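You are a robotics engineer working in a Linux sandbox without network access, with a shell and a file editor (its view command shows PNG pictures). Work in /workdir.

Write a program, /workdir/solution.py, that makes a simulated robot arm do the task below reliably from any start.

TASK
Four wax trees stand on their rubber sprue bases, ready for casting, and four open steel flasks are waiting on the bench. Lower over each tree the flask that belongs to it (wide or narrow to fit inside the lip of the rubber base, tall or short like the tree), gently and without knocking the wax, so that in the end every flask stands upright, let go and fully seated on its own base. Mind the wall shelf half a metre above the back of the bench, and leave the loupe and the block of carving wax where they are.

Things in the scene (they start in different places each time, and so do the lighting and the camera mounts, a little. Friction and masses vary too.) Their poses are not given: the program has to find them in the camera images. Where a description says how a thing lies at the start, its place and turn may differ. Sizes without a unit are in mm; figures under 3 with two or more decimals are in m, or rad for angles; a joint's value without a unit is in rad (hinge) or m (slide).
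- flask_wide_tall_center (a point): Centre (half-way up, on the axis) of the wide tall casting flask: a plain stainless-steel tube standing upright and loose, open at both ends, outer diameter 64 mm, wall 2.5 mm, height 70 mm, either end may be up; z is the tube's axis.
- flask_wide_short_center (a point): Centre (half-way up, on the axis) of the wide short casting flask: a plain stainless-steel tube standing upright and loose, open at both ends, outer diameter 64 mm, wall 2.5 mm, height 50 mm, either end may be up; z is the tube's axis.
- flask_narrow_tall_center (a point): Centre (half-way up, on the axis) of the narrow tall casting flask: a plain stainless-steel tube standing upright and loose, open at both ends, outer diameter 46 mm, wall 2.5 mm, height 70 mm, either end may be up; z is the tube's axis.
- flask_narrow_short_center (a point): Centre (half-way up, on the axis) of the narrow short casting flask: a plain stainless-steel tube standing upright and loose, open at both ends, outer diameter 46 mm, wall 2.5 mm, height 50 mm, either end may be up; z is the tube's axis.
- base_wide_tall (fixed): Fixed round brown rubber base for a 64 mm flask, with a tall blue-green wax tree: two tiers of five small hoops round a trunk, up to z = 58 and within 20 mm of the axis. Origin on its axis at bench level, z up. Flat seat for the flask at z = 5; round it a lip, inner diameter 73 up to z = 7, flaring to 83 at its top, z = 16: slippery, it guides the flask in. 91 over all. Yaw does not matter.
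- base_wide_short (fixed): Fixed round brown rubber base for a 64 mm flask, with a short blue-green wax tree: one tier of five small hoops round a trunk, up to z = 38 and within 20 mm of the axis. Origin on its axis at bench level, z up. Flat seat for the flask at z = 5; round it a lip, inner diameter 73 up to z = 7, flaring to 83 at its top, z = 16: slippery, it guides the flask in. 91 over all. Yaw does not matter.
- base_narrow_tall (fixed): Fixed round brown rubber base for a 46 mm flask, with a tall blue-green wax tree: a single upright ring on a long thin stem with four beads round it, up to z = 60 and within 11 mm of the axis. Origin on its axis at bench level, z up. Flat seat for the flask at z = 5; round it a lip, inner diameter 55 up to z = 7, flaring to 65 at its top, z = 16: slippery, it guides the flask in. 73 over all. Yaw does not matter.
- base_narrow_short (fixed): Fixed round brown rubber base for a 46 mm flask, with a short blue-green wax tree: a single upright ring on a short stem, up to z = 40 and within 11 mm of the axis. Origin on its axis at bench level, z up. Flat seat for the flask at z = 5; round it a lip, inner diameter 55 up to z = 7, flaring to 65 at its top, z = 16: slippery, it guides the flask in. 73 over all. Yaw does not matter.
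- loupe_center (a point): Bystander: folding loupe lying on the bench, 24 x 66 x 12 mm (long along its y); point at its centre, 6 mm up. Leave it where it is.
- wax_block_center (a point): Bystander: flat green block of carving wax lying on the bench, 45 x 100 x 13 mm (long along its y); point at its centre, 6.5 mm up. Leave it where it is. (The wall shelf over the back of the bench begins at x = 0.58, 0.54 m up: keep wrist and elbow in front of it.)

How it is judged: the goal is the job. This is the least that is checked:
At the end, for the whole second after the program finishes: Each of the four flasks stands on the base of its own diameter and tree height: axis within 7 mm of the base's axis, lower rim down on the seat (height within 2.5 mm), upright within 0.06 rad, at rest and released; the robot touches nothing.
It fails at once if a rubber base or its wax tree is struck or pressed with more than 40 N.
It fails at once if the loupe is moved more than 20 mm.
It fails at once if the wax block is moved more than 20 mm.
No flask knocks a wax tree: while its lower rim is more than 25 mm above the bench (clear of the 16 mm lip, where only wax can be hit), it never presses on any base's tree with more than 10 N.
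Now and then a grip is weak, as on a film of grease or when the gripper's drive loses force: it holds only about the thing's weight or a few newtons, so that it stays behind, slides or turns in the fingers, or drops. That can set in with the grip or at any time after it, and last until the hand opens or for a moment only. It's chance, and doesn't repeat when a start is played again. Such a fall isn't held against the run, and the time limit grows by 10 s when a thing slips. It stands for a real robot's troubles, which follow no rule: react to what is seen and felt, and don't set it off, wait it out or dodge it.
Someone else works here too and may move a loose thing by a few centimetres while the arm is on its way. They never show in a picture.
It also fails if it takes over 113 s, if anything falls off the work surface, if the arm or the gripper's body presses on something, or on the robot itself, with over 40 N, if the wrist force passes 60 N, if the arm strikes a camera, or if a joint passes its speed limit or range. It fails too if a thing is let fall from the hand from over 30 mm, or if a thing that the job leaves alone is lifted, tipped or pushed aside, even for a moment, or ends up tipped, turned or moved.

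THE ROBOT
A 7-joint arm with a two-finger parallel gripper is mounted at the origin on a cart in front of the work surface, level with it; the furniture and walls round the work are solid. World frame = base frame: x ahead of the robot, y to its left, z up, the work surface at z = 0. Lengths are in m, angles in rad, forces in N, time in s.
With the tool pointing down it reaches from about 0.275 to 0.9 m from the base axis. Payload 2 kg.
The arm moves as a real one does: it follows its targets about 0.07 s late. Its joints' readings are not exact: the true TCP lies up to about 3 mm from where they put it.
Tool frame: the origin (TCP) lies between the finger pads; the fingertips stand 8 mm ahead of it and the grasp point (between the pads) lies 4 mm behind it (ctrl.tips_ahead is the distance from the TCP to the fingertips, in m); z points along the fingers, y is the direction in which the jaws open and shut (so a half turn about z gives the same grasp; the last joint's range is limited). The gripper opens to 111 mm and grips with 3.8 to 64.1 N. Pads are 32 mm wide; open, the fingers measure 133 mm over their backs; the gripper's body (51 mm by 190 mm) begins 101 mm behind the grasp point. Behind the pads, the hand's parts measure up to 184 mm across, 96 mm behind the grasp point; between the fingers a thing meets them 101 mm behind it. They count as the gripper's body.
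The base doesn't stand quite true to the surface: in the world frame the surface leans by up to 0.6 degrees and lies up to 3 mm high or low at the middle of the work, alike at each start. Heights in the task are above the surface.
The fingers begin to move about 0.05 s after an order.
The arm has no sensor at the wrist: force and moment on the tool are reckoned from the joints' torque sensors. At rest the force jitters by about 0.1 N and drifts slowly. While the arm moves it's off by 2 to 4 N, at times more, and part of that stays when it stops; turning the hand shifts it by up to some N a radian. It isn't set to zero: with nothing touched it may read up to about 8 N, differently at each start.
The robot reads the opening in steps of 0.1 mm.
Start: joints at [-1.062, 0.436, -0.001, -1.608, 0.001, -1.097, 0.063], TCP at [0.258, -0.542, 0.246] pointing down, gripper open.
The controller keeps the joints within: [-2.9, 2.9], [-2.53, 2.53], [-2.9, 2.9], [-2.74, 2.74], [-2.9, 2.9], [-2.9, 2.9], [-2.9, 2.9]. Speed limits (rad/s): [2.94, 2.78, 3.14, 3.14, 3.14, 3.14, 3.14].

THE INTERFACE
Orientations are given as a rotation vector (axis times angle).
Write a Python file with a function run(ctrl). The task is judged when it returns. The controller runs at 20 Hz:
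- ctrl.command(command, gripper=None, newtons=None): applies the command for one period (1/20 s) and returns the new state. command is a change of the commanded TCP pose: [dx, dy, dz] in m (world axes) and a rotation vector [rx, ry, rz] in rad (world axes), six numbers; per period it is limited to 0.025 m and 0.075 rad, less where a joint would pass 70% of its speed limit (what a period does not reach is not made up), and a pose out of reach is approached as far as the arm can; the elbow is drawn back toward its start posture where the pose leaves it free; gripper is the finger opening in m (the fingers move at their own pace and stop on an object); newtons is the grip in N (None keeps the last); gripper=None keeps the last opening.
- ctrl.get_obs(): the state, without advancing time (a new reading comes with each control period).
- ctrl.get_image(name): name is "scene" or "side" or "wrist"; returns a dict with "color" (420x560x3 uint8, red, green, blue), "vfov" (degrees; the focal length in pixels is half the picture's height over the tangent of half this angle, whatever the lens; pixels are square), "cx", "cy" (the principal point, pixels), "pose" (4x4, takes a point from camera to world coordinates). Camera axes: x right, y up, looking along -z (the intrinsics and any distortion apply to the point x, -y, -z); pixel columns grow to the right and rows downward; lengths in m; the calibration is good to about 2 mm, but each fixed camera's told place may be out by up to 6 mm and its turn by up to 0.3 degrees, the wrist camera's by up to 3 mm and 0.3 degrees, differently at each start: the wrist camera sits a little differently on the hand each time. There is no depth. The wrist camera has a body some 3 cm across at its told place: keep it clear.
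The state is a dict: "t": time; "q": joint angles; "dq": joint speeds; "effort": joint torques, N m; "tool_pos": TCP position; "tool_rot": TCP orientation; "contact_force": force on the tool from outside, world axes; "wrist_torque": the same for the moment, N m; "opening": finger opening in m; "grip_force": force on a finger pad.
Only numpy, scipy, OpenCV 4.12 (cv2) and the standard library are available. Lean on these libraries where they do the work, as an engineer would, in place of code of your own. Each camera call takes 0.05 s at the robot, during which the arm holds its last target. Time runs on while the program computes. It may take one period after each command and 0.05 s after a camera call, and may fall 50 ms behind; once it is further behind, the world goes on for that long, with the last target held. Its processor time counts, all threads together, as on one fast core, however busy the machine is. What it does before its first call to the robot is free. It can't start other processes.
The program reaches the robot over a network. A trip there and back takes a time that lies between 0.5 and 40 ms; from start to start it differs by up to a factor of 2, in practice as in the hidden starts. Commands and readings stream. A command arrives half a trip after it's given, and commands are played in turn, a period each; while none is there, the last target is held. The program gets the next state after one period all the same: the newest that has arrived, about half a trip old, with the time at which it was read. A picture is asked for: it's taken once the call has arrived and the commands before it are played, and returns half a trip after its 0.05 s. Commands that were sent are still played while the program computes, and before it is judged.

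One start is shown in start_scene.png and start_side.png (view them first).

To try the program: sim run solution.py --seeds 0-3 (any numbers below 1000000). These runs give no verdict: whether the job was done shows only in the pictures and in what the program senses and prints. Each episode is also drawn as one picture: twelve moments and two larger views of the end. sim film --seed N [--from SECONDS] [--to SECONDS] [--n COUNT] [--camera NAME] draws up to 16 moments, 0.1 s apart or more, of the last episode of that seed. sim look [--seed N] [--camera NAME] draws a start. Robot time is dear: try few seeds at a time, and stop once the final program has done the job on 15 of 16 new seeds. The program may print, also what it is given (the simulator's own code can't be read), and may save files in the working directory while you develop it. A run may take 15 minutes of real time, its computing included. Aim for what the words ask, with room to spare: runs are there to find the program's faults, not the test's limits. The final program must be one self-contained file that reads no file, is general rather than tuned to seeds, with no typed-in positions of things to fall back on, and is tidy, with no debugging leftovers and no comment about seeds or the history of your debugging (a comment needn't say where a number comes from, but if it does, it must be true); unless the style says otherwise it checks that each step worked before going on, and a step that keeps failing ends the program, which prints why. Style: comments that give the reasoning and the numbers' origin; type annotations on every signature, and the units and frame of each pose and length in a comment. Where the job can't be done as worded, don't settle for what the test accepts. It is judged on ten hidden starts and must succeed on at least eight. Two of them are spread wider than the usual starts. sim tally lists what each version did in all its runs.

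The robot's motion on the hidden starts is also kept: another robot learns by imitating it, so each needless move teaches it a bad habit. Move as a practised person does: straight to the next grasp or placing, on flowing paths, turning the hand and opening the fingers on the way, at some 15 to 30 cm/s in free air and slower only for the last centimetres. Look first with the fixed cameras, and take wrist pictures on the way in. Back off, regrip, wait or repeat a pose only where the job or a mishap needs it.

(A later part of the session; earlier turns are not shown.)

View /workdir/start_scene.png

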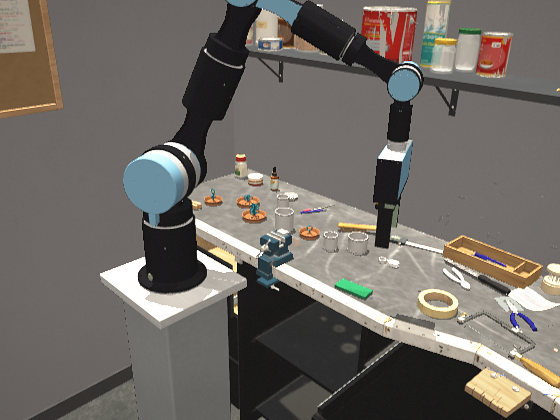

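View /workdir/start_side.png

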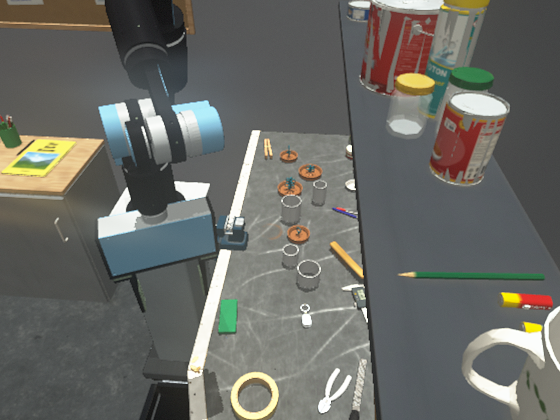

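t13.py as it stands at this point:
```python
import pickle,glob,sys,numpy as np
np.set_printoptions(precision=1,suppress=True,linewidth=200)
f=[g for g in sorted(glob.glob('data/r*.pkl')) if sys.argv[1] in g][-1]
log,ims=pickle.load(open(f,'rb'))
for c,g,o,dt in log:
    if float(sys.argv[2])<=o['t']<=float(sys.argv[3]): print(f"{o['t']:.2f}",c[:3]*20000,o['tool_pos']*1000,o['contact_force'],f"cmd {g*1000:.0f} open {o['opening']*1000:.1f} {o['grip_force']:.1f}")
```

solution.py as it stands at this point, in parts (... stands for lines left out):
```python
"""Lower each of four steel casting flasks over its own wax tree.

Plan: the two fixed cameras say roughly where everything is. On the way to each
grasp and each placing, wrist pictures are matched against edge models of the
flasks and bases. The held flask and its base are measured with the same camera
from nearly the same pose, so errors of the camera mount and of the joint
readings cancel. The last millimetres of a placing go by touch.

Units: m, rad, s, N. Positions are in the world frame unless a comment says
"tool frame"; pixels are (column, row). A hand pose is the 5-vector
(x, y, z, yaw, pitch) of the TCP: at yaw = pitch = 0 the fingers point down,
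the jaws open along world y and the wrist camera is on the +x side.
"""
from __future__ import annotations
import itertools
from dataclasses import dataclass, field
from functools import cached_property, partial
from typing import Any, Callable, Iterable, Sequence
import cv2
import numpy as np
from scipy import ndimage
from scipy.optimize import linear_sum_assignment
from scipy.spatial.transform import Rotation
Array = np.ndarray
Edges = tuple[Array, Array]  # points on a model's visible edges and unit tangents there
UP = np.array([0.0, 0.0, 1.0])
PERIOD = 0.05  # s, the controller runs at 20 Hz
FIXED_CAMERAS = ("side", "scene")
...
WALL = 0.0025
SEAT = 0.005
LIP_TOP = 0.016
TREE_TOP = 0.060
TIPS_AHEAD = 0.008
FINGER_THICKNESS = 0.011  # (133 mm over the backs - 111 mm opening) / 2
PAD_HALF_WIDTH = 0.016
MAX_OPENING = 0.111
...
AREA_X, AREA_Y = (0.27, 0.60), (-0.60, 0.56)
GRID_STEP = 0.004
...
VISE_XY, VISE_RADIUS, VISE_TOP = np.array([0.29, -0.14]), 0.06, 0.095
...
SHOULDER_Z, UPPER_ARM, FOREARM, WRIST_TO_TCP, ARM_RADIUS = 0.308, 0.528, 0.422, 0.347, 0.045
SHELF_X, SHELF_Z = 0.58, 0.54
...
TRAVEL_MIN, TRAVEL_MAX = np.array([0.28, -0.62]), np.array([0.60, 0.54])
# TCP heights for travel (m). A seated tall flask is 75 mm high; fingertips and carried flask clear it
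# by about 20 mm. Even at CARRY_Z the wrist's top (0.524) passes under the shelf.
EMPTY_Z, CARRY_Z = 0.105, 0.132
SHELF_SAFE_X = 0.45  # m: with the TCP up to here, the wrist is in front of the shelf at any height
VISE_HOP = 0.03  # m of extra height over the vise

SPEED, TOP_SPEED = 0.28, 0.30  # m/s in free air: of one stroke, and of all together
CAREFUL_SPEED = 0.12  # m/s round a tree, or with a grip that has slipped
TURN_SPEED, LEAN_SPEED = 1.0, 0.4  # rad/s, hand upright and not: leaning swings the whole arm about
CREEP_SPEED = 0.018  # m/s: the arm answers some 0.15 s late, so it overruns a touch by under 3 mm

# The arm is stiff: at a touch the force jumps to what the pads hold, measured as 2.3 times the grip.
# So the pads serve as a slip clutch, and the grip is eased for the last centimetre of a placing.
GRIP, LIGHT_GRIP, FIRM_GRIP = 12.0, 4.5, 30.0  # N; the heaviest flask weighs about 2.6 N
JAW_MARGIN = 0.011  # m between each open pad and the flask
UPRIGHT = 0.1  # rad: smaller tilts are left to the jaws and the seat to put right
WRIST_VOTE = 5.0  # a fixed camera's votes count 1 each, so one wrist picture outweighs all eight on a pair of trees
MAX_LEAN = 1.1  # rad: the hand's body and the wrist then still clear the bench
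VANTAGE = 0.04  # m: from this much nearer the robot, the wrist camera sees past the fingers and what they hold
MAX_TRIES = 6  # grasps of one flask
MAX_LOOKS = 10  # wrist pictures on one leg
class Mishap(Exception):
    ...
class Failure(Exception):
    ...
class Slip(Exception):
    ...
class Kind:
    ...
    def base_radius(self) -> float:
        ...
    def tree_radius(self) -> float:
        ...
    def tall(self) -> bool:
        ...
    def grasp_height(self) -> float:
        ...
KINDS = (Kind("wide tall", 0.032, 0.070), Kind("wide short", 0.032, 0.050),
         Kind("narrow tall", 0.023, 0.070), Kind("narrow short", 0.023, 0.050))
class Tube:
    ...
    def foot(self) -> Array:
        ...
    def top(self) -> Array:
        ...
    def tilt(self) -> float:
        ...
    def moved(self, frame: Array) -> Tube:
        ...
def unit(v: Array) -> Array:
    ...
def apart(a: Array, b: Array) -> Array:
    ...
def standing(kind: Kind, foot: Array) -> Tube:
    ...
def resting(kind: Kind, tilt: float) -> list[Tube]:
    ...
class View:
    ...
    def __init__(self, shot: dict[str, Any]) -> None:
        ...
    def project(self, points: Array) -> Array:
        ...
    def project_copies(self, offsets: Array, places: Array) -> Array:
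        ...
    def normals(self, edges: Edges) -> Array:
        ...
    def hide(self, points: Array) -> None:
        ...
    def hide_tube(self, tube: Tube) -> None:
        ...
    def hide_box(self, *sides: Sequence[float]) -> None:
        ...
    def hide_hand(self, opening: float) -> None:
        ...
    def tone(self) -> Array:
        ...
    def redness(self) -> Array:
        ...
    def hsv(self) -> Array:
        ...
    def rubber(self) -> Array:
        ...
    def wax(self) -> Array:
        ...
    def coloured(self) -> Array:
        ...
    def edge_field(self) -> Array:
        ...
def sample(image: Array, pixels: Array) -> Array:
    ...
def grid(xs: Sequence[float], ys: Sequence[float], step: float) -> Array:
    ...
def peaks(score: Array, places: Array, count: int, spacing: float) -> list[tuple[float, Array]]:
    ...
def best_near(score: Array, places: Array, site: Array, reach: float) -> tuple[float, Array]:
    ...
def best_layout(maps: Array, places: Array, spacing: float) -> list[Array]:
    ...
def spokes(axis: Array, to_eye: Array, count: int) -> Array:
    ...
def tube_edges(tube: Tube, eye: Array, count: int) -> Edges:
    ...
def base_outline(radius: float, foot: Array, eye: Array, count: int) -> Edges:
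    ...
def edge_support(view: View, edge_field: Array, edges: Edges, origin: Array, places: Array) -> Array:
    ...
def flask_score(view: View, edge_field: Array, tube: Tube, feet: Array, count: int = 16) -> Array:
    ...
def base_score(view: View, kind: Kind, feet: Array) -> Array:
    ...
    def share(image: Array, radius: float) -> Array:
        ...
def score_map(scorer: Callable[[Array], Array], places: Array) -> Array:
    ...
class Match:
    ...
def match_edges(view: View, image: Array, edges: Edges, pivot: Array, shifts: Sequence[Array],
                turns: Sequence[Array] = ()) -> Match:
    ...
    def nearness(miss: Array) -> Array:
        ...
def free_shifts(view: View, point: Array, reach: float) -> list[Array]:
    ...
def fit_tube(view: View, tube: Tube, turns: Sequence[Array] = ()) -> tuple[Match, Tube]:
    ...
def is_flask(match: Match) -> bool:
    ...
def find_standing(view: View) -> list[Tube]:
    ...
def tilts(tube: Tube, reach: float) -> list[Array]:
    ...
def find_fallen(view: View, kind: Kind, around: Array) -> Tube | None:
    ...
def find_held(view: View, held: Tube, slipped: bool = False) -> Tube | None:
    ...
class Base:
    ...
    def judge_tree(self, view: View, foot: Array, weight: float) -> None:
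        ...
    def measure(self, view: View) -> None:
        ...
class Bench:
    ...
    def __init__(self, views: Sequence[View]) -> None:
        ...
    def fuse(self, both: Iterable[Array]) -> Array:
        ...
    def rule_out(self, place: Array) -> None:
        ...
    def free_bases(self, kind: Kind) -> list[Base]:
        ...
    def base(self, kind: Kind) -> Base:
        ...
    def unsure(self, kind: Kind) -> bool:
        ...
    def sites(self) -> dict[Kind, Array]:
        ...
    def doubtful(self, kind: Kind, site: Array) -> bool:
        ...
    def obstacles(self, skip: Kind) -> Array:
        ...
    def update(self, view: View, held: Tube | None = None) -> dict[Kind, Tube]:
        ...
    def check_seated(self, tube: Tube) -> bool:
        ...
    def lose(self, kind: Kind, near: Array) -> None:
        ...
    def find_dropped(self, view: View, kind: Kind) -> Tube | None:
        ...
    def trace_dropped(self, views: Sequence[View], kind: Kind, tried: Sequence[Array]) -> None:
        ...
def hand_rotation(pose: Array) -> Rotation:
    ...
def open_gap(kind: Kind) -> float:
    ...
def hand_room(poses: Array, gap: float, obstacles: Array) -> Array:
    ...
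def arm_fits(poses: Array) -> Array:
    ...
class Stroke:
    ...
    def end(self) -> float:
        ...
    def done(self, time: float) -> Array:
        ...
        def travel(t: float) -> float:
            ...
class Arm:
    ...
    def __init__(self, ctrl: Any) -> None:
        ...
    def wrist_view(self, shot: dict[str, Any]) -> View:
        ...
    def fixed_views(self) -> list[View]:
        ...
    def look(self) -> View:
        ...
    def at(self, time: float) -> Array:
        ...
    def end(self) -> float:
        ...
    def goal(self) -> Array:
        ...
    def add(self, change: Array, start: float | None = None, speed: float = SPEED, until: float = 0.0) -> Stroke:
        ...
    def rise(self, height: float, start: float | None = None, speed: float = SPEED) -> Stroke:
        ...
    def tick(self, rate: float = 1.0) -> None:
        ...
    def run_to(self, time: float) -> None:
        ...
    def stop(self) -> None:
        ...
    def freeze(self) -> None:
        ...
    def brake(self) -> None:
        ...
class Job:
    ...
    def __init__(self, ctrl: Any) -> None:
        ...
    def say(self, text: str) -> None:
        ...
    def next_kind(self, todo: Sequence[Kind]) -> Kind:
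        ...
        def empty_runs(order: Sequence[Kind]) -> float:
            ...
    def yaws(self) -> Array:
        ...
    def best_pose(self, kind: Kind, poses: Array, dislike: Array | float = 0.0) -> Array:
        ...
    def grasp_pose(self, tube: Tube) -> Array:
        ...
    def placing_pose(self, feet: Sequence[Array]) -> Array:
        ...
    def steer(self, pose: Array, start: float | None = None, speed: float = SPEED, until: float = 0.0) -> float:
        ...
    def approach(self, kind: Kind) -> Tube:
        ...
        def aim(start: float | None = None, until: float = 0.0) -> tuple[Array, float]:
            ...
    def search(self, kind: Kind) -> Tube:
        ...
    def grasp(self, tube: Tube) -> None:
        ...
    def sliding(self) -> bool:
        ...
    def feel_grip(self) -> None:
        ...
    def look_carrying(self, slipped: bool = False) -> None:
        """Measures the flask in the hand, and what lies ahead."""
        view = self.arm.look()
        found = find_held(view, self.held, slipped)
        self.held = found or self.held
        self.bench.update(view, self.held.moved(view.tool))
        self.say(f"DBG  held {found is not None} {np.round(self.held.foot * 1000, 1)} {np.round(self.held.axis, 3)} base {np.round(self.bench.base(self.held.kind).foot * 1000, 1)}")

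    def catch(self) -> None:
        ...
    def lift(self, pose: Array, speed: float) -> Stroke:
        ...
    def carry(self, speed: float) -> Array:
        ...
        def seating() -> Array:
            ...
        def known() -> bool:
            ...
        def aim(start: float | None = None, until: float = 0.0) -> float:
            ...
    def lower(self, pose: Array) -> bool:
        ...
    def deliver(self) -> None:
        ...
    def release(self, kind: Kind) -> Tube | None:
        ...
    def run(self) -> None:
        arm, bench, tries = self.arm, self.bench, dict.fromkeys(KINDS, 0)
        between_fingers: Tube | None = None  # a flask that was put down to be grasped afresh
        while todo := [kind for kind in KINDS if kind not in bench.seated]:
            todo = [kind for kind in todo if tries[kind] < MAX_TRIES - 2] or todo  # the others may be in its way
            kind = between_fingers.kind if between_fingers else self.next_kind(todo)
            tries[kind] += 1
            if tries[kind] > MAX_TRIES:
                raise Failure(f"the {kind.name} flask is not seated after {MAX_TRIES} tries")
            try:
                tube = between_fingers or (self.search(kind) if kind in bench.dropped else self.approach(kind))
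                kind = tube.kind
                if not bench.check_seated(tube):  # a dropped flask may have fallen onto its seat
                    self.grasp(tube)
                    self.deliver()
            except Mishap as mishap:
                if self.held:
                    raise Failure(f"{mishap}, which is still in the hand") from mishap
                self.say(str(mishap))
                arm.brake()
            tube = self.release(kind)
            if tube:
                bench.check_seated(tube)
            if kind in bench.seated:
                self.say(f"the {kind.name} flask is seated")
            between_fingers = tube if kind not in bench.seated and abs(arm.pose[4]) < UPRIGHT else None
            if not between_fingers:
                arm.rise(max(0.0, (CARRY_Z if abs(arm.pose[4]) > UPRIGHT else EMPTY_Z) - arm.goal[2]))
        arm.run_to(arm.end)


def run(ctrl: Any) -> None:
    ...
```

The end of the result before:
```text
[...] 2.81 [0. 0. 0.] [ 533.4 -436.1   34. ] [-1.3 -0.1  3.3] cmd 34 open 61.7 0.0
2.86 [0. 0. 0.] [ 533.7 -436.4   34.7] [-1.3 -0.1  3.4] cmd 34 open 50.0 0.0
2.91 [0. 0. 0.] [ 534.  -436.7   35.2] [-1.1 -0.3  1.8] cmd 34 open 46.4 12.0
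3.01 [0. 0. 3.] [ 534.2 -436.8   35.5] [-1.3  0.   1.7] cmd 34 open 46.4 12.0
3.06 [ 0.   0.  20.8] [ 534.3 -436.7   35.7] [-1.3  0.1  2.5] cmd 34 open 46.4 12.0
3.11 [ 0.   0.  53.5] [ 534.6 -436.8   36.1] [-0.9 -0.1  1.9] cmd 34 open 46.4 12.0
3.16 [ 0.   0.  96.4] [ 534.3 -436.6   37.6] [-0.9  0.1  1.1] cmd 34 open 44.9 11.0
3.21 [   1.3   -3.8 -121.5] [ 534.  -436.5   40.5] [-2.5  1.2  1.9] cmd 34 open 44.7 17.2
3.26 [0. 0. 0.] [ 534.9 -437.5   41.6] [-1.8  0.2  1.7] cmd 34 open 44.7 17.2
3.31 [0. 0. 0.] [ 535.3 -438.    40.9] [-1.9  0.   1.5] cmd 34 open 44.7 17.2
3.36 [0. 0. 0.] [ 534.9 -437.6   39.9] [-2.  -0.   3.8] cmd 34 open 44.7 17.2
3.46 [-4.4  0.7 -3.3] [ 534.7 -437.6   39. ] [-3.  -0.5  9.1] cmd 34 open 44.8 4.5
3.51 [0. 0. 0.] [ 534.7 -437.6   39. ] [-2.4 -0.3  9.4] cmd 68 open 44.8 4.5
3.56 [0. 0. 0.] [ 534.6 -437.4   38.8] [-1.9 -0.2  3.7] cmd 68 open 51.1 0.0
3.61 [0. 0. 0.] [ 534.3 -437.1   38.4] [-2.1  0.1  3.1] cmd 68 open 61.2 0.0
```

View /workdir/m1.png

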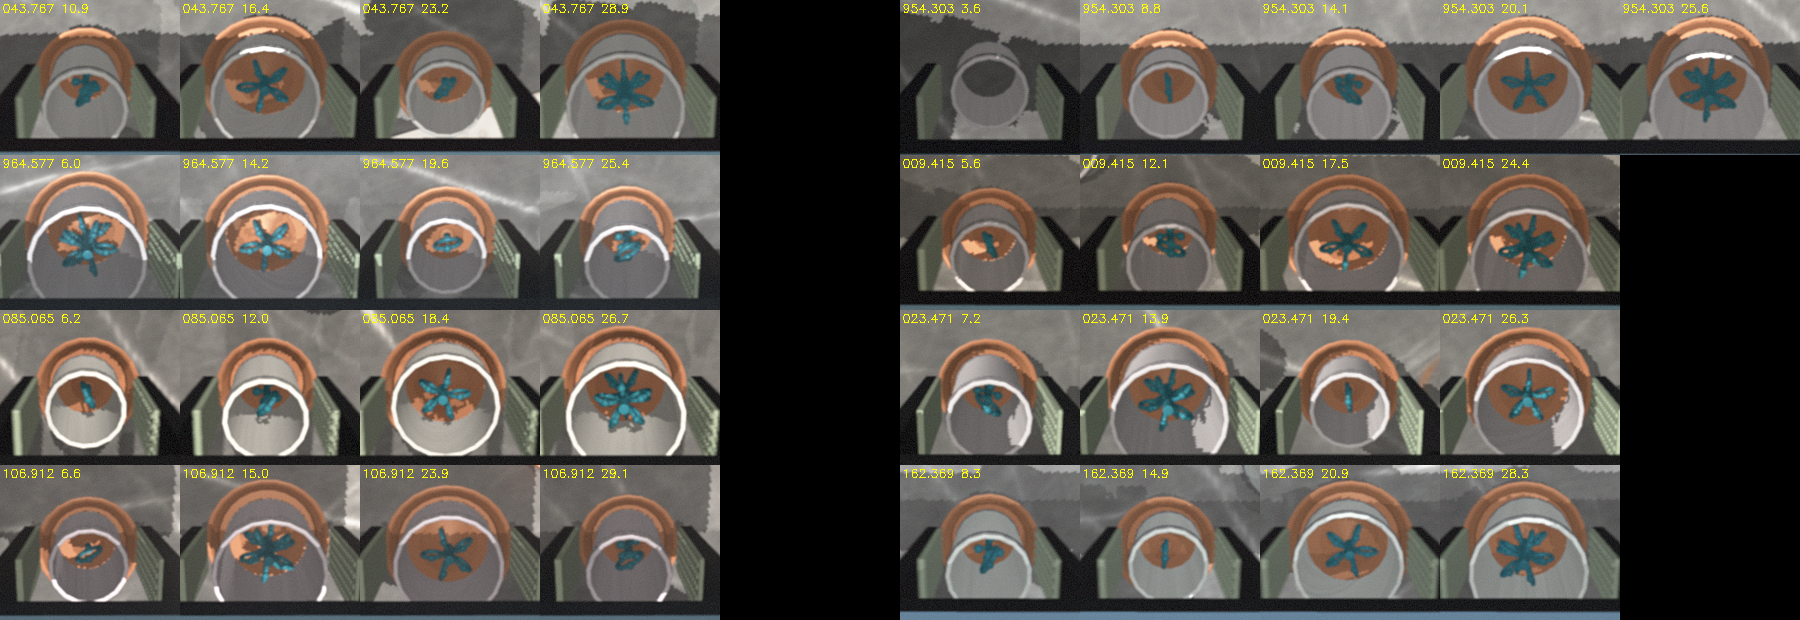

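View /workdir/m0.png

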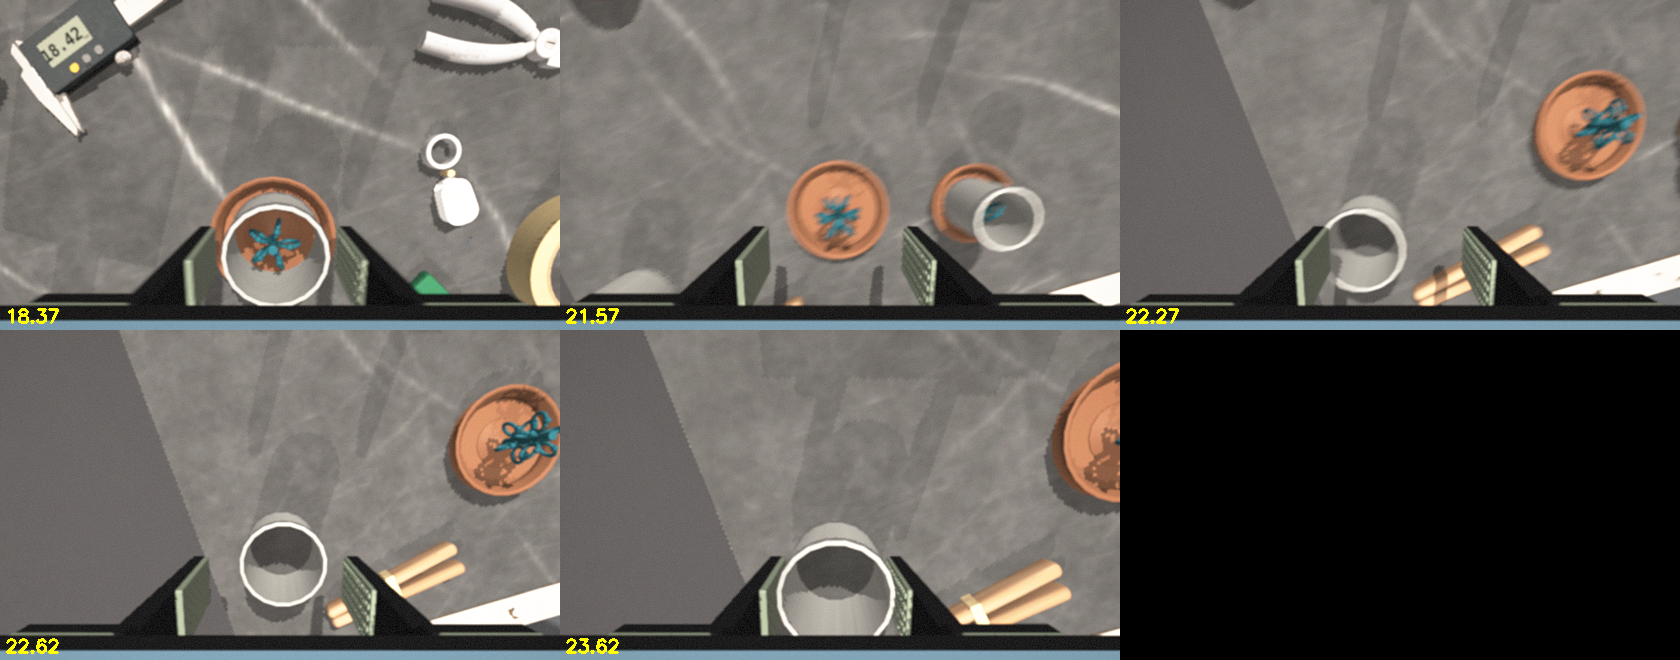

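```bash
cd /workdir && python3 t13.py 085.065 17.9 18.45; echo; python3 t13.py 732.004 8.85 9.35; echo; python3 t13.py 954.303 8.35 8.85; echo; python3 t13.py 023.471 25.8 26.35; echo;  python3 t13.py 009.415 11.6 12.1
```

```text
17.92 [  0.    0.  -70.7] [ 509.8 -404.9   55.1] [ 0.7 -1.4 -0.6] cmd 52 open 62.5 12.0
17.97 [  0.    0.  -52.5] [ 509.5 -404.7   50.9] [ 1.  -0.1 -1. ] cmd 52 open 62.6 4.5
18.02 [  0.    0.  -40.5] [ 509.4 -404.6   47.8] [ 1.1 -0.4 -0.9] cmd 52 open 62.6 4.5
18.07 [  0.    0.  -25.7] [ 509.5 -404.7   45.8] [ 1.5 -0.6 -0.6] cmd 52 open 62.6 4.5
18.12 [  0.    0.  -18.6] [ 509.7 -404.9   44.7] [ 1.5 -0.4 -0.5] cmd 52 open 62.6 4.5
18.17 [  0.   0. -18.] [ 509.9 -405.1   44.3] [ 1.4 -2.1  2.6] cmd 52 open 62.5 4.2
18.22 [  0.   0. -18.] [ 510.2 -405.4   44.1] [1.1 0.  3.1] cmd 52 open 62.5 4.5
18.27 [0. 0. 0.] [ 510.5 -405.5   43.8] [ 1.  -0.1  3. ] cmd 86 open 62.5 4.5
18.32 [0. 0. 0.] [ 510.6 -405.6   43.5] [ 1.3 -0.5  2. ] cmd 86 open 68.7 0.0
18.37 [0. 0. 0.] [ 510.5 -405.5   43.4] [ 1.3 -0.4  2.2] cmd 86 open 79.1 0.0

8.85 [  0.    0.  -92.7] [495.5 -64.7  65.3] [-1.6  1.8 -4.9] cmd 52 open 62.7 12.0
8.90 [  0.    0.  -69.3] [495.3 -64.6  60.3] [-1.   1.5 -5.4] cmd 52 open 63.0 4.5
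8.95 [  0.    0.  -52.6] [495.  -64.5  56.2] [-1.8  1.4 -6.1] cmd 52 open 63.0 4.5
9.00 [  0.    0.  -38.5] [494.8 -64.5  53.2] [-1.5  1.4 -6.2] cmd 52 open 63.0 4.5
9.05 [  0.    0.  -23.7] [494.9 -64.5  51.3] [-1.6  0.9 -6.2] cmd 52 open 63.0 4.5
9.10 [  0.    0.  -18.2] [495.2 -64.6  50.3] [-2.1  0.7 -2.6] cmd 52 open 62.6 4.0
9.15 [  0.   0. -18.] [495.7 -64.6  49.9] [-2.1  0.9 -1.8] cmd 52 open 62.5 4.5
9.20 [0. 0. 0.] [496.  -64.7  49.7] [-2.3  0.8 -1.4] cmd 86 open 62.5 4.5
9.25 [0. 0. 0.] [496.1 -64.7  49.6] [-2.   1.  -1.8] cmd 86 open 68.7 0.0
9.30 [0. 0. 0.] [496.1 -64.6  49.6] [-2.1  1.  -1.7] cmd 86 open 79.1 0.0

8.37 [  0.   0. -46.] [482.4 216.   46.8] [-1.5 -0.8  0.3] cmd 34 open 44.8 4.5
8.42 [  0.    0.  -32.1] [482.4 216.   44.4] [-2.1 -0.4  0.6] cmd 34 open 44.8 4.5
8.47 [  0.    0.  -20.7] [482.6 216.1  42.9] [-1.9 -0.5  0.8] cmd 34 open 44.8 4.5
8.52 [  0.   0. -18.] [482.9 216.2  42.2] [-1.9 -0.4  1. ] cmd 34 open 44.8 4.5
8.57 [  0.   0. -18.] [483.2 216.3  41.8] [-1.6 -0.5  1.1] cmd 34 open 44.8 4.5
8.62 [  0.   0. -18.] [483.5 216.5  41.4] [-1.3 -0.2  1.5] cmd 34 open 44.8 4.5
8.67 [  0.   0. -18.] [483.7 216.6  40.9] [-1.5 -0.5  5.1] cmd 34 open 44.8 4.5
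8.72 [0. 0. 0.] [483.8 216.6  40.3] [-1.9  0.3 11.6] cmd 68 open 44.8 4.5
8.77 [0. 0. 0.] [483.6 216.5  39.7] [-1.2 -0.   3.2] cmd 68 open 51.1 0.0
8.82 [0. 0. 0.] [483.3 216.4  39.3] [-1.3 -0.   2.9] cmd 68 open 61.2 0.0

25.82 [  0.    0.  -19.5] [442.1 404.7  43.7] [ 0.4 -1.4 -4.6] cmd 52 open 65.0 4.5
25.87 [  0.   0. -18.] [442.3 404.9  43.1] [ 0.6 -1.2 -4.6] cmd 52 open 65.0 4.5
25.92 [  0.   0. -18.] [442.5 405.1  42.8] [ 0.5 -1.5 -4.6] cmd 52 open 65.0 4.5
25.97 [  0.   0. -18.] [442.7 405.4  42.4] [ 0.6 -1.4 -4.6] cmd 52 open 65.0 4.5
26.02 [  0.   0. -18.] [442.8 405.5  41.8] [ 0.6 -1.1 -4.6] cmd 52 open 65.0 4.5
26.07 [  0.   0. -18.] [442.8 405.5  40.9] [ 0.3 -1.  -4.1] cmd 52 open 65.0 4.5
26.12 [  0.   0. -18.] [442.7 405.4  39.9] [ 0.7 -1.1 -4.5] cmd 52 open 65.0 4.5
26.17 [  0.   0. -18.] [442.6 405.3  38.7] [ 0.5 -0.8 -0.6] cmd 52 open 65.0 4.5
26.22 [0. 0. 0.] [442.7 405.3  37.9] [-0.4 -0.3  5.6] cmd 86 open 65.0 4.5
26.27 [0. 0. 0.] [442.7 405.2  37.3] [ 0.4 -1.1 -2.6] cmd 86 open 71.4 0.0
26.32 [0. 0. 0.] [442.6 405.1  37.1] [ 0.2 -1.1 -2.5] cmd 86 open 80.5 0.0

11.63 [  0.    0.  -49.5] [412.9 176.1  51. ] [ 0.   2.3 -4.2] cmd 34 open 45.9 4.5
11.68 [  0.    0.  -35.8] [412.9 176.2  48.4] [-0.1  1.6 -3.9] cmd 34 open 45.9 4.5
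11.73 [  0.    0.  -22.4] [413.1 176.4  46.8] [-0.6  1.9 -3.8] cmd 34 open 45.9 4.5
11.78 [  0.    0.  -18.1] [413.4 176.6  46. ] [-0.6  1.7 -3.3] cmd 34 open 45.9 4.5
11.83 [  0.   0. -18.] [413.8 176.9  45.6] [-0.4  2.  -3. ] cmd 34 open 45.9 4.5
11.88 [  0.   0. -18.] [414.1 177.1  45.2] [-0.7  2.2 -2.9] cmd 34 open 45.9 4.5
11.93 [  0.   0. -18.] [414.3 177.3  44.8] [-0.7  2.2  3. ] cmd 34 open 45.9 4.5
11.98 [0. 0. 0.] [414.4 177.3  44.2] [-1.4  2.5  7.9] cmd 68 open 45.9 4.5
12.03 [0. 0. 0.] [414.3 177.2  43.7] [-0.2  2.5 -0.6] cmd 68 open 52.2 0.0
12.08 [0. 0. 0.] [414.  177.1  43.3] [-0.2  2.5 -1. ] cmd 68 open 61.9 0.0
```

```bash
cd /workdir && python3 - <<'P'
import pickle,glob,numpy as np
for tag,t,p in (('525.108',1.3,(.517,-.379)),('732.004',1.3,(.517,-.379)),('559.357',2.3,(.476,-.006)),('954.303',6.0,(.408,.105)),('702.844',9.9,(.54,.393)),('783.835',35.7,(.407,.225))):
    f=[g for g in sorted(glob.glob('data/r*.pkl')) if tag in g][-1]
    log,ims=pickle.load(open(f,'rb'));o=min((l[2] for l in log),key=lambda o:abs(o['t']-t))
    d=np.array(o['tool_pos'])-(*p,.035);print(tag,np.round(d,3),round(np.linalg.norm(d),3),round(o['grip_force'],1))
P
```

```text
525.108 [-0.132 -0.08   0.082] 0.175 0.0
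732.004 [-0.132 -0.08   0.082] 0.175 0.0
559.357 [-0.1   -0.122  0.101] 0.187 0.0
954.303 [ 0.105 -0.239  0.097] 0.279 12.0
702.844 [-0.031 -0.262  0.008] 0.264 4.5
783.835 [ 0.062 -0.263  0.098] 0.288 12.0
```

```bash
cd /workdir && cp solution.py with_dbg.py && python3 - <<'P'
import re
s=open('solution.py').read()
s=''.join(l for l in s.splitlines(True) if 'DBG' not in l)
def rep(a,b):
    global s
    assert s.count(a)==1,(s.count(a),a)
    s=s.replace(a,b)
rep('''readings cancel. The last millimetres of a placing go by touch.
''','''readings cancel. The last millimetres of a placing go by touch, and a picture
after letting go checks the result. A flask that slips is squeezed and measured
again; one that drops is looked for, stood up if need be, and fetched anew.
''')
rep('''        found = find_held(view, self.held, slipped)
        self.held = found or self.held
''','''        self.held = find_held(view, self.held, slipped) or self.held
''')
rep("CAREFUL_SPEED = 0.12","CAREFUL_SPEED = 0.15")
rep('''            if tube:
                bench.check_seated(tube)
            if kind in bench.seated:
                self.say(f"the {kind.name} flask is seated")
''','''            if tube:
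                bench.check_seated(tube)
            if kind in bench.seated:
                offset = apart(bench.flasks[kind].centre, bench.seated[kind].foot)
                self.say(f"the {kind.name} flask is seated, {1000 * offset:.1f} mm off its base's axis")
''')
open('solution.py','w').write(s)
P
awk 'length>120{print FILENAME": "FNR": "length}' solution.py; python3 -m pyflakes solution.py 2>&1 | head; python3 - <<'P'
import ast
t=ast.parse(open('/workdir/solution.py').read())
for n in ast.walk(t):
    if isinstance(n,ast.FunctionDef):
        miss=[a.arg for a in n.args.args if a.annotation is None and a.arg!='self']
        if miss or n.returns is None: print('ann',n.name,miss)
        if not ast.get_docstring(n): print('nodoc',n.name,end='; ')
names=[n.id for n in ast.walk(t) if isinstance(n,ast.Name)]+[n.attr for n in ast.walk(t) if isinstance(n,ast.Attribute)]
print()
for n in ast.walk(t):
    if isinstance(n,(ast.FunctionDef,ast.ClassDef)) and n.name not in names: print('unused',n.name)
for k in set(names):
    if k.isupper() and names.count(k)<2: print('unused',k)
P
sed -n 1,85p solution.py; sed -n '/^class Job/,$p' solution.py
```

```text
solution.py: 996: 122
nodoc unit; nodoc run; nodoc tall; nodoc __init__; nodoc project; nodoc hide_tube; nodoc hsv; nodoc rubber; nodoc wax; nodoc share; nodoc nearness; nodoc __init__; nodoc end; nodoc __init__; nodoc wrist_view; nodoc look; nodoc at; nodoc end; nodoc goal; nodoc run_to; nodoc __init__; nodoc say; nodoc feel_grip; nodoc run; nodoc travel; nodoc empty_runs; nodoc aim; nodoc seating; nodoc known; nodoc aim; 
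unused __init__
unused __init__
unused __init__
unused __init__
unused COLOR_RGB2GRAY
unused INTER_LINEAR
unused TM_CCORR
unused LUT
unused DIST_L2
unused COLOR_RGB2HSV
"""Lower each of four steel casting flasks over its own wax tree.

Plan: the two fixed cameras say roughly where everything is. On the way to each
grasp and each placing, wrist pictures are matched against edge models of the
flasks and bases. The held flask and its base are measured with the same camera
from nearly the same pose, so errors of the camera mount and of the joint
readings cancel. The last millimetres of a placing go by touch, and a picture
after letting go checks the result. A flask that slips is squeezed and measured
again; one that drops is looked for, stood up if need be, and fetched anew.

Units: m, rad, s, N. Positions are in the world frame unless a comment says
"tool frame"; pixels are (column, row). A hand pose is the 5-vector
(x, y, z, yaw, pitch) of the TCP: at yaw = pitch = 0 the fingers point down,
the jaws open along world y and the wrist camera is on the +x side.
"""
from __future__ import annotations

import itertools
from dataclasses import dataclass, field
from functools import cached_property, partial
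from typing import Any, Callable, Iterable, Sequence

import cv2
import numpy as np
from scipy import ndimage
from scipy.optimize import linear_sum_assignment
from scipy.spatial.transform import Rotation

Array = np.ndarray
Edges = tuple[Array, Array]  # points on a model's visible edges and unit tangents there

UP = np.array([0.0, 0.0, 1.0])
PERIOD = 0.05  # s, the controller runs at 20 Hz
FIXED_CAMERAS = ("side", "scene")

# Sizes from the task description (m).
WALL = 0.0025
SEAT = 0.005
LIP_TOP = 0.016
TREE_TOP = 0.060
TIPS_AHEAD = 0.008
FINGER_THICKNESS = 0.011  # (133 mm over the backs - 111 mm opening) / 2
PAD_HALF_WIDTH = 0.016
MAX_OPENING = 0.111

# The part of the bench that is searched (m): its width in front of the shelf, its length within reach.
AREA_X, AREA_Y = (0.27, 0.60), (-0.60, 0.56)
GRID_STEP = 0.004
# The vise clamped to the bench's front edge (m): a cylinder round it, triangulated from the cameras.
VISE_XY, VISE_RADIUS, VISE_TOP = np.array([0.29, -0.14]), 0.06, 0.095

# The arm (m), fitted to its joint and TCP readings; its girth is read off the pictures.
SHOULDER_Z, UPPER_ARM, FOREARM, WRIST_TO_TCP, ARM_RADIUS = 0.308, 0.528, 0.422, 0.347, 0.045
SHELF_X, SHELF_Z = 0.58, 0.54
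# Where the TCP may travel (x, y in m). The forearm meets the shelf at x = 0.64, the hand the side wall at y = 0.55.
TRAVEL_MIN, TRAVEL_MAX = np.array([0.28, -0.62]), np.array([0.60, 0.54])

# TCP heights for travel (m). A seated tall flask is 75 mm high; fingertips and carried flask clear it
# by about 20 mm. Even at CARRY_Z the wrist's top (0.524) passes under the shelf.
EMPTY_Z, CARRY_Z = 0.105, 0.132
SHELF_SAFE_X = 0.45  # m: with the TCP up to here, the wrist is in front of the shelf at any height
VISE_HOP = 0.03  # m of extra height over the vise

SPEED, TOP_SPEED = 0.28, 0.30  # m/s in free air: of one stroke, and of all together
CAREFUL_SPEED = 0.15  # m/s round a tree, or with a grip that has slipped
TURN_SPEED, LEAN_SPEED = 1.0, 0.4  # rad/s, hand upright and not: leaning swings the whole arm about
CREEP_SPEED = 0.018  # m/s: the arm answers some 0.15 s late, so it overruns a touch by under 3 mm

# The arm is stiff: at a touch the force jumps to what the pads hold, measured as 2.3 times the grip.
# So the pads serve as a slip clutch, and the grip is eased for the last centimetre of a placing.
GRIP, LIGHT_GRIP, FIRM_GRIP = 12.0, 4.5, 30.0  # N; the heaviest flask weighs about 2.6 N
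JAW_MARGIN = 0.011  # m between each open pad and the flask
UPRIGHT = 0.1  # rad: smaller tilts are left to the jaws and the seat to put right
WRIST_VOTE = 5.0  # a fixed camera's votes count 1 each, so one wrist picture outweighs all eight on a pair of trees
MAX_LEAN = 1.1  # rad: the hand's body and the wrist then still clear the bench
VANTAGE = 0.04  # m: from this much nearer the robot, the wrist camera sees past the fingers and what they hold
MAX_TRIES = 6  # grasps of one flask
MAX_LOOKS = 10  # wrist pictures on one leg


class Mishap(Exception):
    """A step did not work; the flask is looked for and fetched anew."""


class Failure(Exception):
class Job:
    """Fetches and seats the flasks one by one."""

    def __init__(self, ctrl: Any) -> None:
        views = [View(ctrl.get_image(name)) for name in FIXED_CAMERAS]
        self.arm = Arm(ctrl)
        self.bench = Bench(views)
        self.bench.update(self.arm.first_view)
        self.held: Tube | None = None  # tool frame
        self.sound = self.arm.state  # the readings when the grip was last known to hold
        self.spots: list[Array] = []  # m, where flasks were taken from the bench: clear of bystanders

    def say(self, text: str) -> None:
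        print(f"{self.arm.state['t']:5.1f} s  {text}")

    # ---- planning

    def next_kind(self, todo: Sequence[Kind]) -> Kind:
        """The first flask of the order with the shortest empty runs. A dropped one is dealt with at once;
        one whose place is doubtful waits, as the wrist camera may come across it meanwhile."""
        sites = self.bench.sites()
        todo = [kind for kind in todo if not self.bench.doubtful(kind, sites[kind])] or todo

        def empty_runs(order: Sequence[Kind]) -> float:
            starts = [self.arm.pose, *(self.bench.base(kind).foot for kind in order)]
            return sum(float(apart(start, sites[kind])) for start, kind in zip(starts, order))

        dropped = [kind for kind in todo if kind in self.bench.dropped]
        return min(itertools.permutations(dropped or todo), key=empty_runs)[0]

    def yaws(self) -> Array:
        """The yaws (rad) to choose from with the hand upright; all are within the last joint's range."""
        return np.r_[self.arm.goal[3], np.linspace(-1.6, 1.6, 33)]

    def best_pose(self, kind: Kind, poses: Array, dislike: Array | float = 0.0) -> Array:
        """Of these hand poses, one with 12 mm of room if there is any, and then the one nearest the
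        present pose and to yaw 0, where the wrist camera sees along the bench."""
        present = self.arm.goal
        room = hand_room(poses, open_gap(kind), self.bench.obstacles(kind))
        fits = np.ones(len(poses), bool)
        if np.abs(poses[:, 4]).max() > UPRIGHT:  # leaning swings the wrist about: check the way there too
            way = np.array([present + share * (poses - present) for share in (0.33, 0.67, 1.0)])
            way[..., 2] = CARRY_Z
            fits = np.all([arm_fits(stage) for stage in (*way, poses)], axis=0)
        cost = (np.abs(poses[:, 3] - present[3]) + 1.5 * np.maximum(np.abs(poses[:, 3]) - 0.3, 0)
                + 5 * apart(poses, present) + 400 * np.maximum(0.012 - room, 0) + dislike + 100 * ~fits)
        best = cost.argmin()
        if room[best] < -0.002 or not fits[best]:
            raise Mishap(f"there is no room for the hand at the {kind.name} flask")
        return poses[best]

    def grasp_pose(self, tube: Tube) -> Array:
        """Hand pose for taking a flask. For a leaning or lying one the jaws' axis is level and across
        it, and the hand leans part of the way with it, so that tipping the hand over stands it up.
        Where the arm has no room to lean so far, the flask is taken from above, to be laid down elsewhere."""
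        kind = tube.kind
        if tube.tilt < UPRIGHT:
            point = tube.foot + kind.grasp_height * tube.axis
            return self.best_pose(kind, np.array([(*point, yaw, 0) for yaw in self.yaws()]))
        poses, dislike = [], []
        for axis in (tube.axis, -tube.axis) if tube.tilt > 1.3 else (tube.axis,):  # either end may be up
            tilt, side = np.arccos(axis[2]), np.copysign(1, axis[0])
            yaw = np.arctan2(side * axis[1], side * axis[0])
            leans = [lean for lean in tilt * np.array([0, 0.35, 0.5, 0.65, 1]) if lean < MAX_LEAN]
            for lean, along, up in itertools.product(leans, (-0.006, 0.0, 0.008), (0.0, 0.004, 0.008, 0.012)):
                point = tube.centre + (kind.grasp_height - kind.height / 2 + along) * axis + up * UP
                poses.append((*point, yaw, side * lean))
                dislike.append(3 * max(lean, 1.1 * (tilt - lean)) + 60 * (abs(along) + up) + 6 * (tilt - lean > MAX_LEAN))
        return self.best_pose(kind, np.array(poses), np.array(dislike))

    def placing_pose(self, feet: Sequence[Array]) -> Array:
        """Hand pose that stands the held flask upright with its lower rim at one of `feet` (m). If that takes
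        too much lean, it lays it there along the bench instead: lengthwise, the arm has room to lean."""
        held = self.held
        pitch, point = np.arctan2(-held.axis[0], -held.axis[2]), held.foot  # `point` is in the tool frame
        pitch *= abs(pitch) > 0.04  # smaller readings are noise
        yaws = self.yaws() if abs(pitch) < 2 * UPRIGHT else np.linspace(-2.2, 2.2, 45)
        if abs(pitch) > MAX_LEAN:
            pitch -= np.copysign(np.pi / 2, pitch)
            yaws, point, feet = (-np.pi / 2, np.pi / 2), held.centre, np.array(feet) + held.kind.radius * UP
        poses = np.array([(*foot, yaw, pitch) for foot in feet for yaw in yaws])
        poses[:, :3] -= hand_rotation(poses).apply(point)
        return self.best_pose(held.kind, poses)

    def steer(self, pose: Array, start: float | None = None, speed: float = SPEED, until: float = 0.0) -> float:
        """Bends the path so that it ends above `pose`, turned like it; returns the time of arrival."""
        arm = self.arm
        goal = arm.goal
        change = np.r_[np.clip(pose[:2], TRAVEL_MIN, TRAVEL_MAX), goal[2], pose[3:]] - goal
        if np.abs(change).max() < 1e-4:
            return max(arm.clock, until)
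        stroke = arm.add(change, start, speed, until)
        if np.hypot(*change[:2]) > 0.05:
            times = np.arange(stroke.start, stroke.end, PERIOD)
            close = [t for t in times if apart(arm.at(t), VISE_XY) < VISE_RADIUS + 0.055]  # half the open hand
            if close and arm.at(close[-1])[2] < CARRY_Z + VISE_HOP:
                arm.rise(VISE_HOP, close[0] - 0.45)
                arm.rise(-VISE_HOP, close[-1])
        return stroke.end

    # ---- fetching

    def approach(self, kind: Kind) -> Tube:
        """Travels to above a flask, looking on the way. Returns it as just seen from close by,
        since someone may have moved it, with the last centimetres of the travel still to go."""
        arm, bench = self.arm, self.bench

        def aim(start: float | None = None, until: float = 0.0) -> tuple[Array, float]:
            site = bench.sites()[kind]
            if kind in bench.flasks:
                return site, self.steer(self.grasp_pose(bench.flasks[kind]), start, until=until)
            return site, self.steer(np.r_[site[:2], 0, np.clip(arm.goal[3], -0.3, 0.3), 0], start, until=until)

        clear = arm.end - 0.1  # by then the fingers are above the flask they have just left
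        site, arrival = aim(arm.end - 0.3)
        if arm.goal[2] > CARRY_Z + 0.001:  # from the start pose: come down on the way, and before the shelf
            in_front = [t for t in np.arange(arm.clock, arrival, PERIOD) if arm.at(t)[0] < SHELF_SAFE_X]
            arm.add(np.array([0, 0, EMPTY_Z - arm.goal[2], 0, 0]), until=max(in_front, default=0.0))
        arm.run_to(clear)
        for _ in range(MAX_LOOKS):
            arm.opening = open_gap(kind)
            # Look early if the place is only a guess, again while slowing down, and at rest if that was blurred.
            left = arrival - arm.clock
            arm.run_to(arrival - (0.95 if left > 1.3 and kind not in bench.flasks else 0.3 if left > 0.35 else 0.0))
            view = arm.look()
            tubes = bench.update(view)
            if kind not in tubes:  # the fixed cameras may have mistaken which flask stands here
                kind = next((other for other, tube in tubes.items() if apart(tube.centre, site) < 0.04), kind)
            if kind not in tubes and view.sharp and apart(arm.pose, site) < 0.03:
                bench.flasks.pop(kind, None)
                bench.rule_out(site)
            site, arrival = aim(until=arrival)
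            if kind in tubes and apart(arm.pose, site) < 0.06:
                return tubes[kind]
        raise Mishap(f"the {kind.name} flask was not found")

    def search(self, kind: Kind) -> Tube:
        """Finds a dropped flask. One that isn't upright may still roll, so it must be seen twice in one place."""
        arm, bench = self.arm, self.bench
        last, tried = None, []
        arm.opening = MAX_OPENING  # out of the camera's way
        for look in range(MAX_LOOKS):
            # One that only stayed behind is right below the hand, so the first look is from where it is.
            in_place = look == 0 and apart(arm.goal, bench.dropped[kind]) < VANTAGE and abs(arm.goal[4]) < UPRIGHT
            if not in_place:
                arm.run_to(arm.rise(CARRY_Z - arm.goal[2]).end - 0.2)
                self.steer(np.r_[bench.dropped[kind][:2] - (VANTAGE, 0), 0, np.clip(arm.goal[3], -0.3, 0.3), 0])
            arm.run_to(arm.end + 0.2)
            tube = bench.find_dropped(arm.look(), kind)
            if tube is None:
                if not in_place:
                    tried.append(bench.dropped[kind])
                    bench.trace_dropped(arm.fixed_views(), kind, tried)
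            else:
                at_rest = last and apart(tube.centre, last.centre) < 0.005 and abs(tube.axis @ last.axis) > 0.99
                if (tube.tilt < UPRIGHT or at_rest) and apart(tube.centre, arm.pose) < 0.12:
                    return tube
                bench.dropped[kind] = tube.centre
            last = tube
        raise Failure(f"the dropped {kind.name} flask was not found")

    def grasp(self, tube: Tube) -> None:
        """Comes down round a flask, closes the fingers and checks what they hold."""
        arm, bench, kind = self.arm, self.bench, tube.kind
        pose, arm.opening = self.grasp_pose(tube), open_gap(kind)
        self.steer(pose, until=arm.end)
        upright = tube.tilt < UPRIGHT
        down = arm.rise(pose[2] - arm.goal[2], arm.end - (0.3 if upright else 0.1), 0.16 if upright else 0.06)
        arm.run_to(down.start)
        rest = arm.state["contact_force"][2]
        while arm.clock < down.end:
            arm.tick()
            if arm.state["contact_force"][2] - rest > 10:  # well above the reading's drift in motion
                arm.freeze()
                bench.lose(kind, tube.centre)
                raise Mishap(f"a finger touched down beside the {kind.name} flask")
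        arm.opening, arm.force = 2 * kind.radius - 0.012, GRIP
        for _ in range(10):
            before = arm.state["opening"]
            arm.tick()
            if arm.state["grip_force"] > 0.6 * GRIP and before - arm.state["opening"] < 0.005:
                break
        view = arm.look()
        self.sound = arm.ctrl.get_obs()
        expected = tube.moved(np.linalg.inv(view.tool))
        held = find_held(view, expected) or expected
        # The opening tells wide from narrow, and the rim's height in the picture tall from short.
        if abs(self.sound["opening"] - 2 * kind.radius) > 0.004 or np.linalg.norm(held.top - expected.top) > 0.014:
            bench.lose(kind, tube.centre)
            raise Mishap(f"the fingers don't hold the {kind.name} flask as expected")
        self.held = held
        bench.dropped.pop(kind, None)
        if upright and all(apart(tube.foot, base.foot) > base.width.base_radius + kind.radius for base in bench.bases):
            self.spots.append(tube.foot)

    # ---- carrying

    def sliding(self) -> bool:
        """The tubes are slightly faceted: as friction fails, one held on its ridges turns onto its
        flats and lets the pads close in by up to 2 mm. Any other shows once it has left them."""
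        return self.arm.state["opening"] < self.sound["opening"] - 0.001

    def feel_grip(self) -> None:
        if self.sliding() or self.arm.state["grip_force"] < 0.7 * self.sound["grip_force"]:
            raise Slip

    def look_carrying(self, slipped: bool = False) -> None:
        """Measures the flask in the hand, and what lies ahead."""
        view = self.arm.look()
        self.held = find_held(view, self.held, slipped) or self.held
        self.bench.update(view, self.held.moved(view.tool))

    def catch(self) -> None:
        """Answers a slip: squeezes, stops and looks how the flask sits now."""
        arm, kind = self.arm, self.held.kind
        arm.watch, arm.force = None, FIRM_GRIP
        self.say(f"the {kind.name} flask is slipping")
        empty = 2 * kind.radius - 0.004  # m of opening
        if arm.state["opening"] < empty or apart(arm.at(arm.clock + PERIOD), arm.pose) > 0.003:
            arm.brake()
        else:  # lifting or lowering: any further lift would draw the pads off the flask
            arm.freeze()
            arm.run_to(arm.clock + 0.15)  # the hand settles and the squeeze builds up
        self.sound = arm.state
        if arm.state["opening"] < empty:
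            self.held = None
            self.bench.lose(kind, arm.pose[:3])
            raise Mishap(f"the {kind.name} flask has left the fingers")
        self.look_carrying(slipped=True)

    def lift(self, pose: Array, speed: float) -> Stroke:
        """Rises to carrying height. A flask that has slid down the pads is carried that much higher,
        as far as the shelf allows on the way to hand pose `pose`."""
        held, way = self.held, np.linspace(self.arm.goal, pose, 5)
        hang = held.foot[2] + held.kind.radius * np.sin(held.tilt)  # m, its lowest point below the TCP
        way[:, 2] = CARRY_Z + max(0.0, hang - 0.045)
        while way[0, 2] > CARRY_Z + 0.002 and not arm_fits(way).all():
            way[:, 2] -= 0.002
        return self.arm.rise(way[0, 2] - self.arm.goal[2], speed=speed)

    def carry(self, speed: float) -> Array:
        """Lifts the flask and takes it to above its base; returns the hand pose that seats it."""
        arm, bench, kind = self.arm, self.bench, self.held.kind

        def seating() -> Array:
            return self.placing_pose([bench.base(kind).foot + SEAT * UP])

        def known() -> bool:
            return bench.base(kind).measured and not bench.unsure(kind)

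        def aim(start: float | None = None, until: float = 0.0) -> float:
            short = VANTAGE * bench.unsure(kind)  # in doubt, stop short for a clear look at the tree
            pose = seating()
            return self.steer(pose - short * np.array([np.cos(pose[3]), np.sin(pose[3]), 0, 0, 0]), start, speed, until)

        if known() and apart(arm.pose, seating()) < 0.004:  # already over the tree, after a slip
            aim()
            return seating()
        arrival = aim(self.lift(seating(), speed).end - min(0.4, 1.5 * speed))
        for _ in range(MAX_LOOKS):
            # An early look has the base and its tree in full view; from above, the flask hides half of it.
            left = arrival - arm.clock
            arm.run_to(arrival - (0.95 if left > 1.3 and not known() else 0.2 if left > 0.25 else 0.0))
            self.look_carrying()
            arrival = aim(until=arrival)
            if known() and apart(arm.pose, arm.goal) < 0.025:
                return seating()
        raise Failure(f"the base for the {kind.name} flask could not be made out")

    def lower(self, pose: Array) -> bool:
        """Lowers the flask until it stands; the hand is expected at `pose` then, give or take 7 mm.
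        If it meets something on the way, it is lifted and measured again, and the answer is False."""
        arm = self.arm
        down = arm.rise(min(0.0, pose[2] + 0.007 - arm.goal[2]), arm.end - 0.2, CAREFUL_SPEED)
        depth = arm.goal[2] - pose[2] + 0.008
        creep = Stroke(np.array([0, 0, -depth, 0, 0]), down.end - 0.2, max(depth / CREEP_SPEED, 0.1) + 0.1, 0.1)
        arm.strokes.append(creep)
        forces = [arm.state["contact_force"]]
        while arm.clock < creep.end:
            landing = arm.pose[2] < pose[2] + 0.014
            if landing:
                arm.watch, arm.force = None, LIGHT_GRIP
            arm.tick()
            push = arm.state["contact_force"] - np.median(forces[-6:], axis=0)  # free of the reading's slow drift
            forces.append(arm.state["contact_force"])
            # A weak grip lets the flask slide before the push is felt; then the seat's height decides.
            if landing and (push[2] > 3.5 or (self.sliding() and arm.pose[2] < pose[2] - 0.003)):
                break
            if not landing and np.linalg.norm(push) > 7:
                self.say(f"the {self.held.kind.name} flask met something on the way down")
                arm.freeze()
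                arm.run_to(self.lift(pose, CAREFUL_SPEED).end)
                self.look_carrying(slipped=True)
                return False
        arm.stop()
        return True

    def deliver(self) -> None:
        """Takes the held flask to its seat. One that hangs askew, or that slips as it leaves the
        bench, is stood on a free spot instead, to be grasped afresh."""
        arm, kind, slipped = self.arm, self.held.kind, False
        for _ in range(MAX_TRIES):
            arm.watch = self.feel_grip
            try:
                if self.held.tilt > 2 * UPRIGHT:
                    others = self.bench.obstacles(kind)
                    free = [spot for spot in self.spots if np.all(apart(others, spot) > others[:, 2] + kind.radius)]
                    pose = self.placing_pose(free or self.spots)
                    self.steer(pose, self.lift(pose, CAREFUL_SPEED).end - 0.2)
                elif slipped and self.spots and apart(arm.pose, self.spots[-1]) < 0.015:
                    pose = self.placing_pose(self.spots[-1:])
                    self.steer(pose)
                else:
                    pose = self.carry(CAREFUL_SPEED if slipped else SPEED)
                if self.lower(pose):
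                    return
            except Slip:
                self.catch()
                slipped = True
        raise Failure(f"the {kind.name} flask could not be put down")

    def release(self, kind: Kind) -> Tube | None:
        """Opens the fingers and returns the flask they held, if it is seen standing."""
        arm, held = self.arm, self.held
        arm.opening, self.held = open_gap(kind), None
        for _ in range(10):
            arm.tick()
            if arm.state["opening"] > arm.opening - JAW_MARGIN:
                break
        if held is None:
            return None
        view = arm.look()
        tube = held.moved(view.tool)
        match, tube = fit_tube(view, tube, tilts(tube, 0.06))
        if match.score > 0.45 and tube.tilt < UPRIGHT:
            return tube
        self.bench.lose(kind, tube.centre)
        return None

    def run(self) -> None:
        arm, bench, tries = self.arm, self.bench, dict.fromkeys(KINDS, 0)
        between_fingers: Tube | None = None  # a flask that was put down to be grasped afresh
        while todo := [kind for kind in KINDS if kind not in bench.seated]:
            todo = [kind for kind in todo if tries[kind] < MAX_TRIES - 2] or todo  # the others may be in its way
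            kind = between_fingers.kind if between_fingers else self.next_kind(todo)
            tries[kind] += 1
            if tries[kind] > MAX_TRIES:
                raise Failure(f"the {kind.name} flask is not seated after {MAX_TRIES} tries")
            try:
                tube = between_fingers or (self.search(kind) if kind in bench.dropped else self.approach(kind))
                kind = tube.kind
                if not bench.check_seated(tube):  # a dropped flask may have fallen onto its seat
                    self.grasp(tube)
                    self.deliver()
            except Mishap as mishap:
                if self.held:
                    raise Failure(f"{mishap}, which is still in the hand") from mishap
                self.say(str(mishap))
                arm.brake()
            tube = self.release(kind)
            if tube:
                bench.check_seated(tube)
            if kind in bench.seated:
                offset = apart(bench.flasks[kind].centre, bench.seated[kind].foot)
                self.say(f"the {kind.name} flask is seated, {1000 * offset:.1f} mm off its base's axis")
            between_fingers = tube if kind not in bench.seated and abs(arm.pose[4]) < UPRIGHT else None
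            if not between_fingers:
                arm.rise(max(0.0, (CARRY_Z if abs(arm.pose[4]) > UPRIGHT else EMPTY_Z) - arm.goal[2]))
        arm.run_to(arm.end)


def run(ctrl: Any) -> None:
    cv2.setNumThreads(1)  # processor time counts for all threads together
    job = Job(ctrl)
    try:
        job.run()
    except Failure as failure:
        job.arm.watch = None
        job.arm.brake()
        job.say(f"giving up: {failure}")
```

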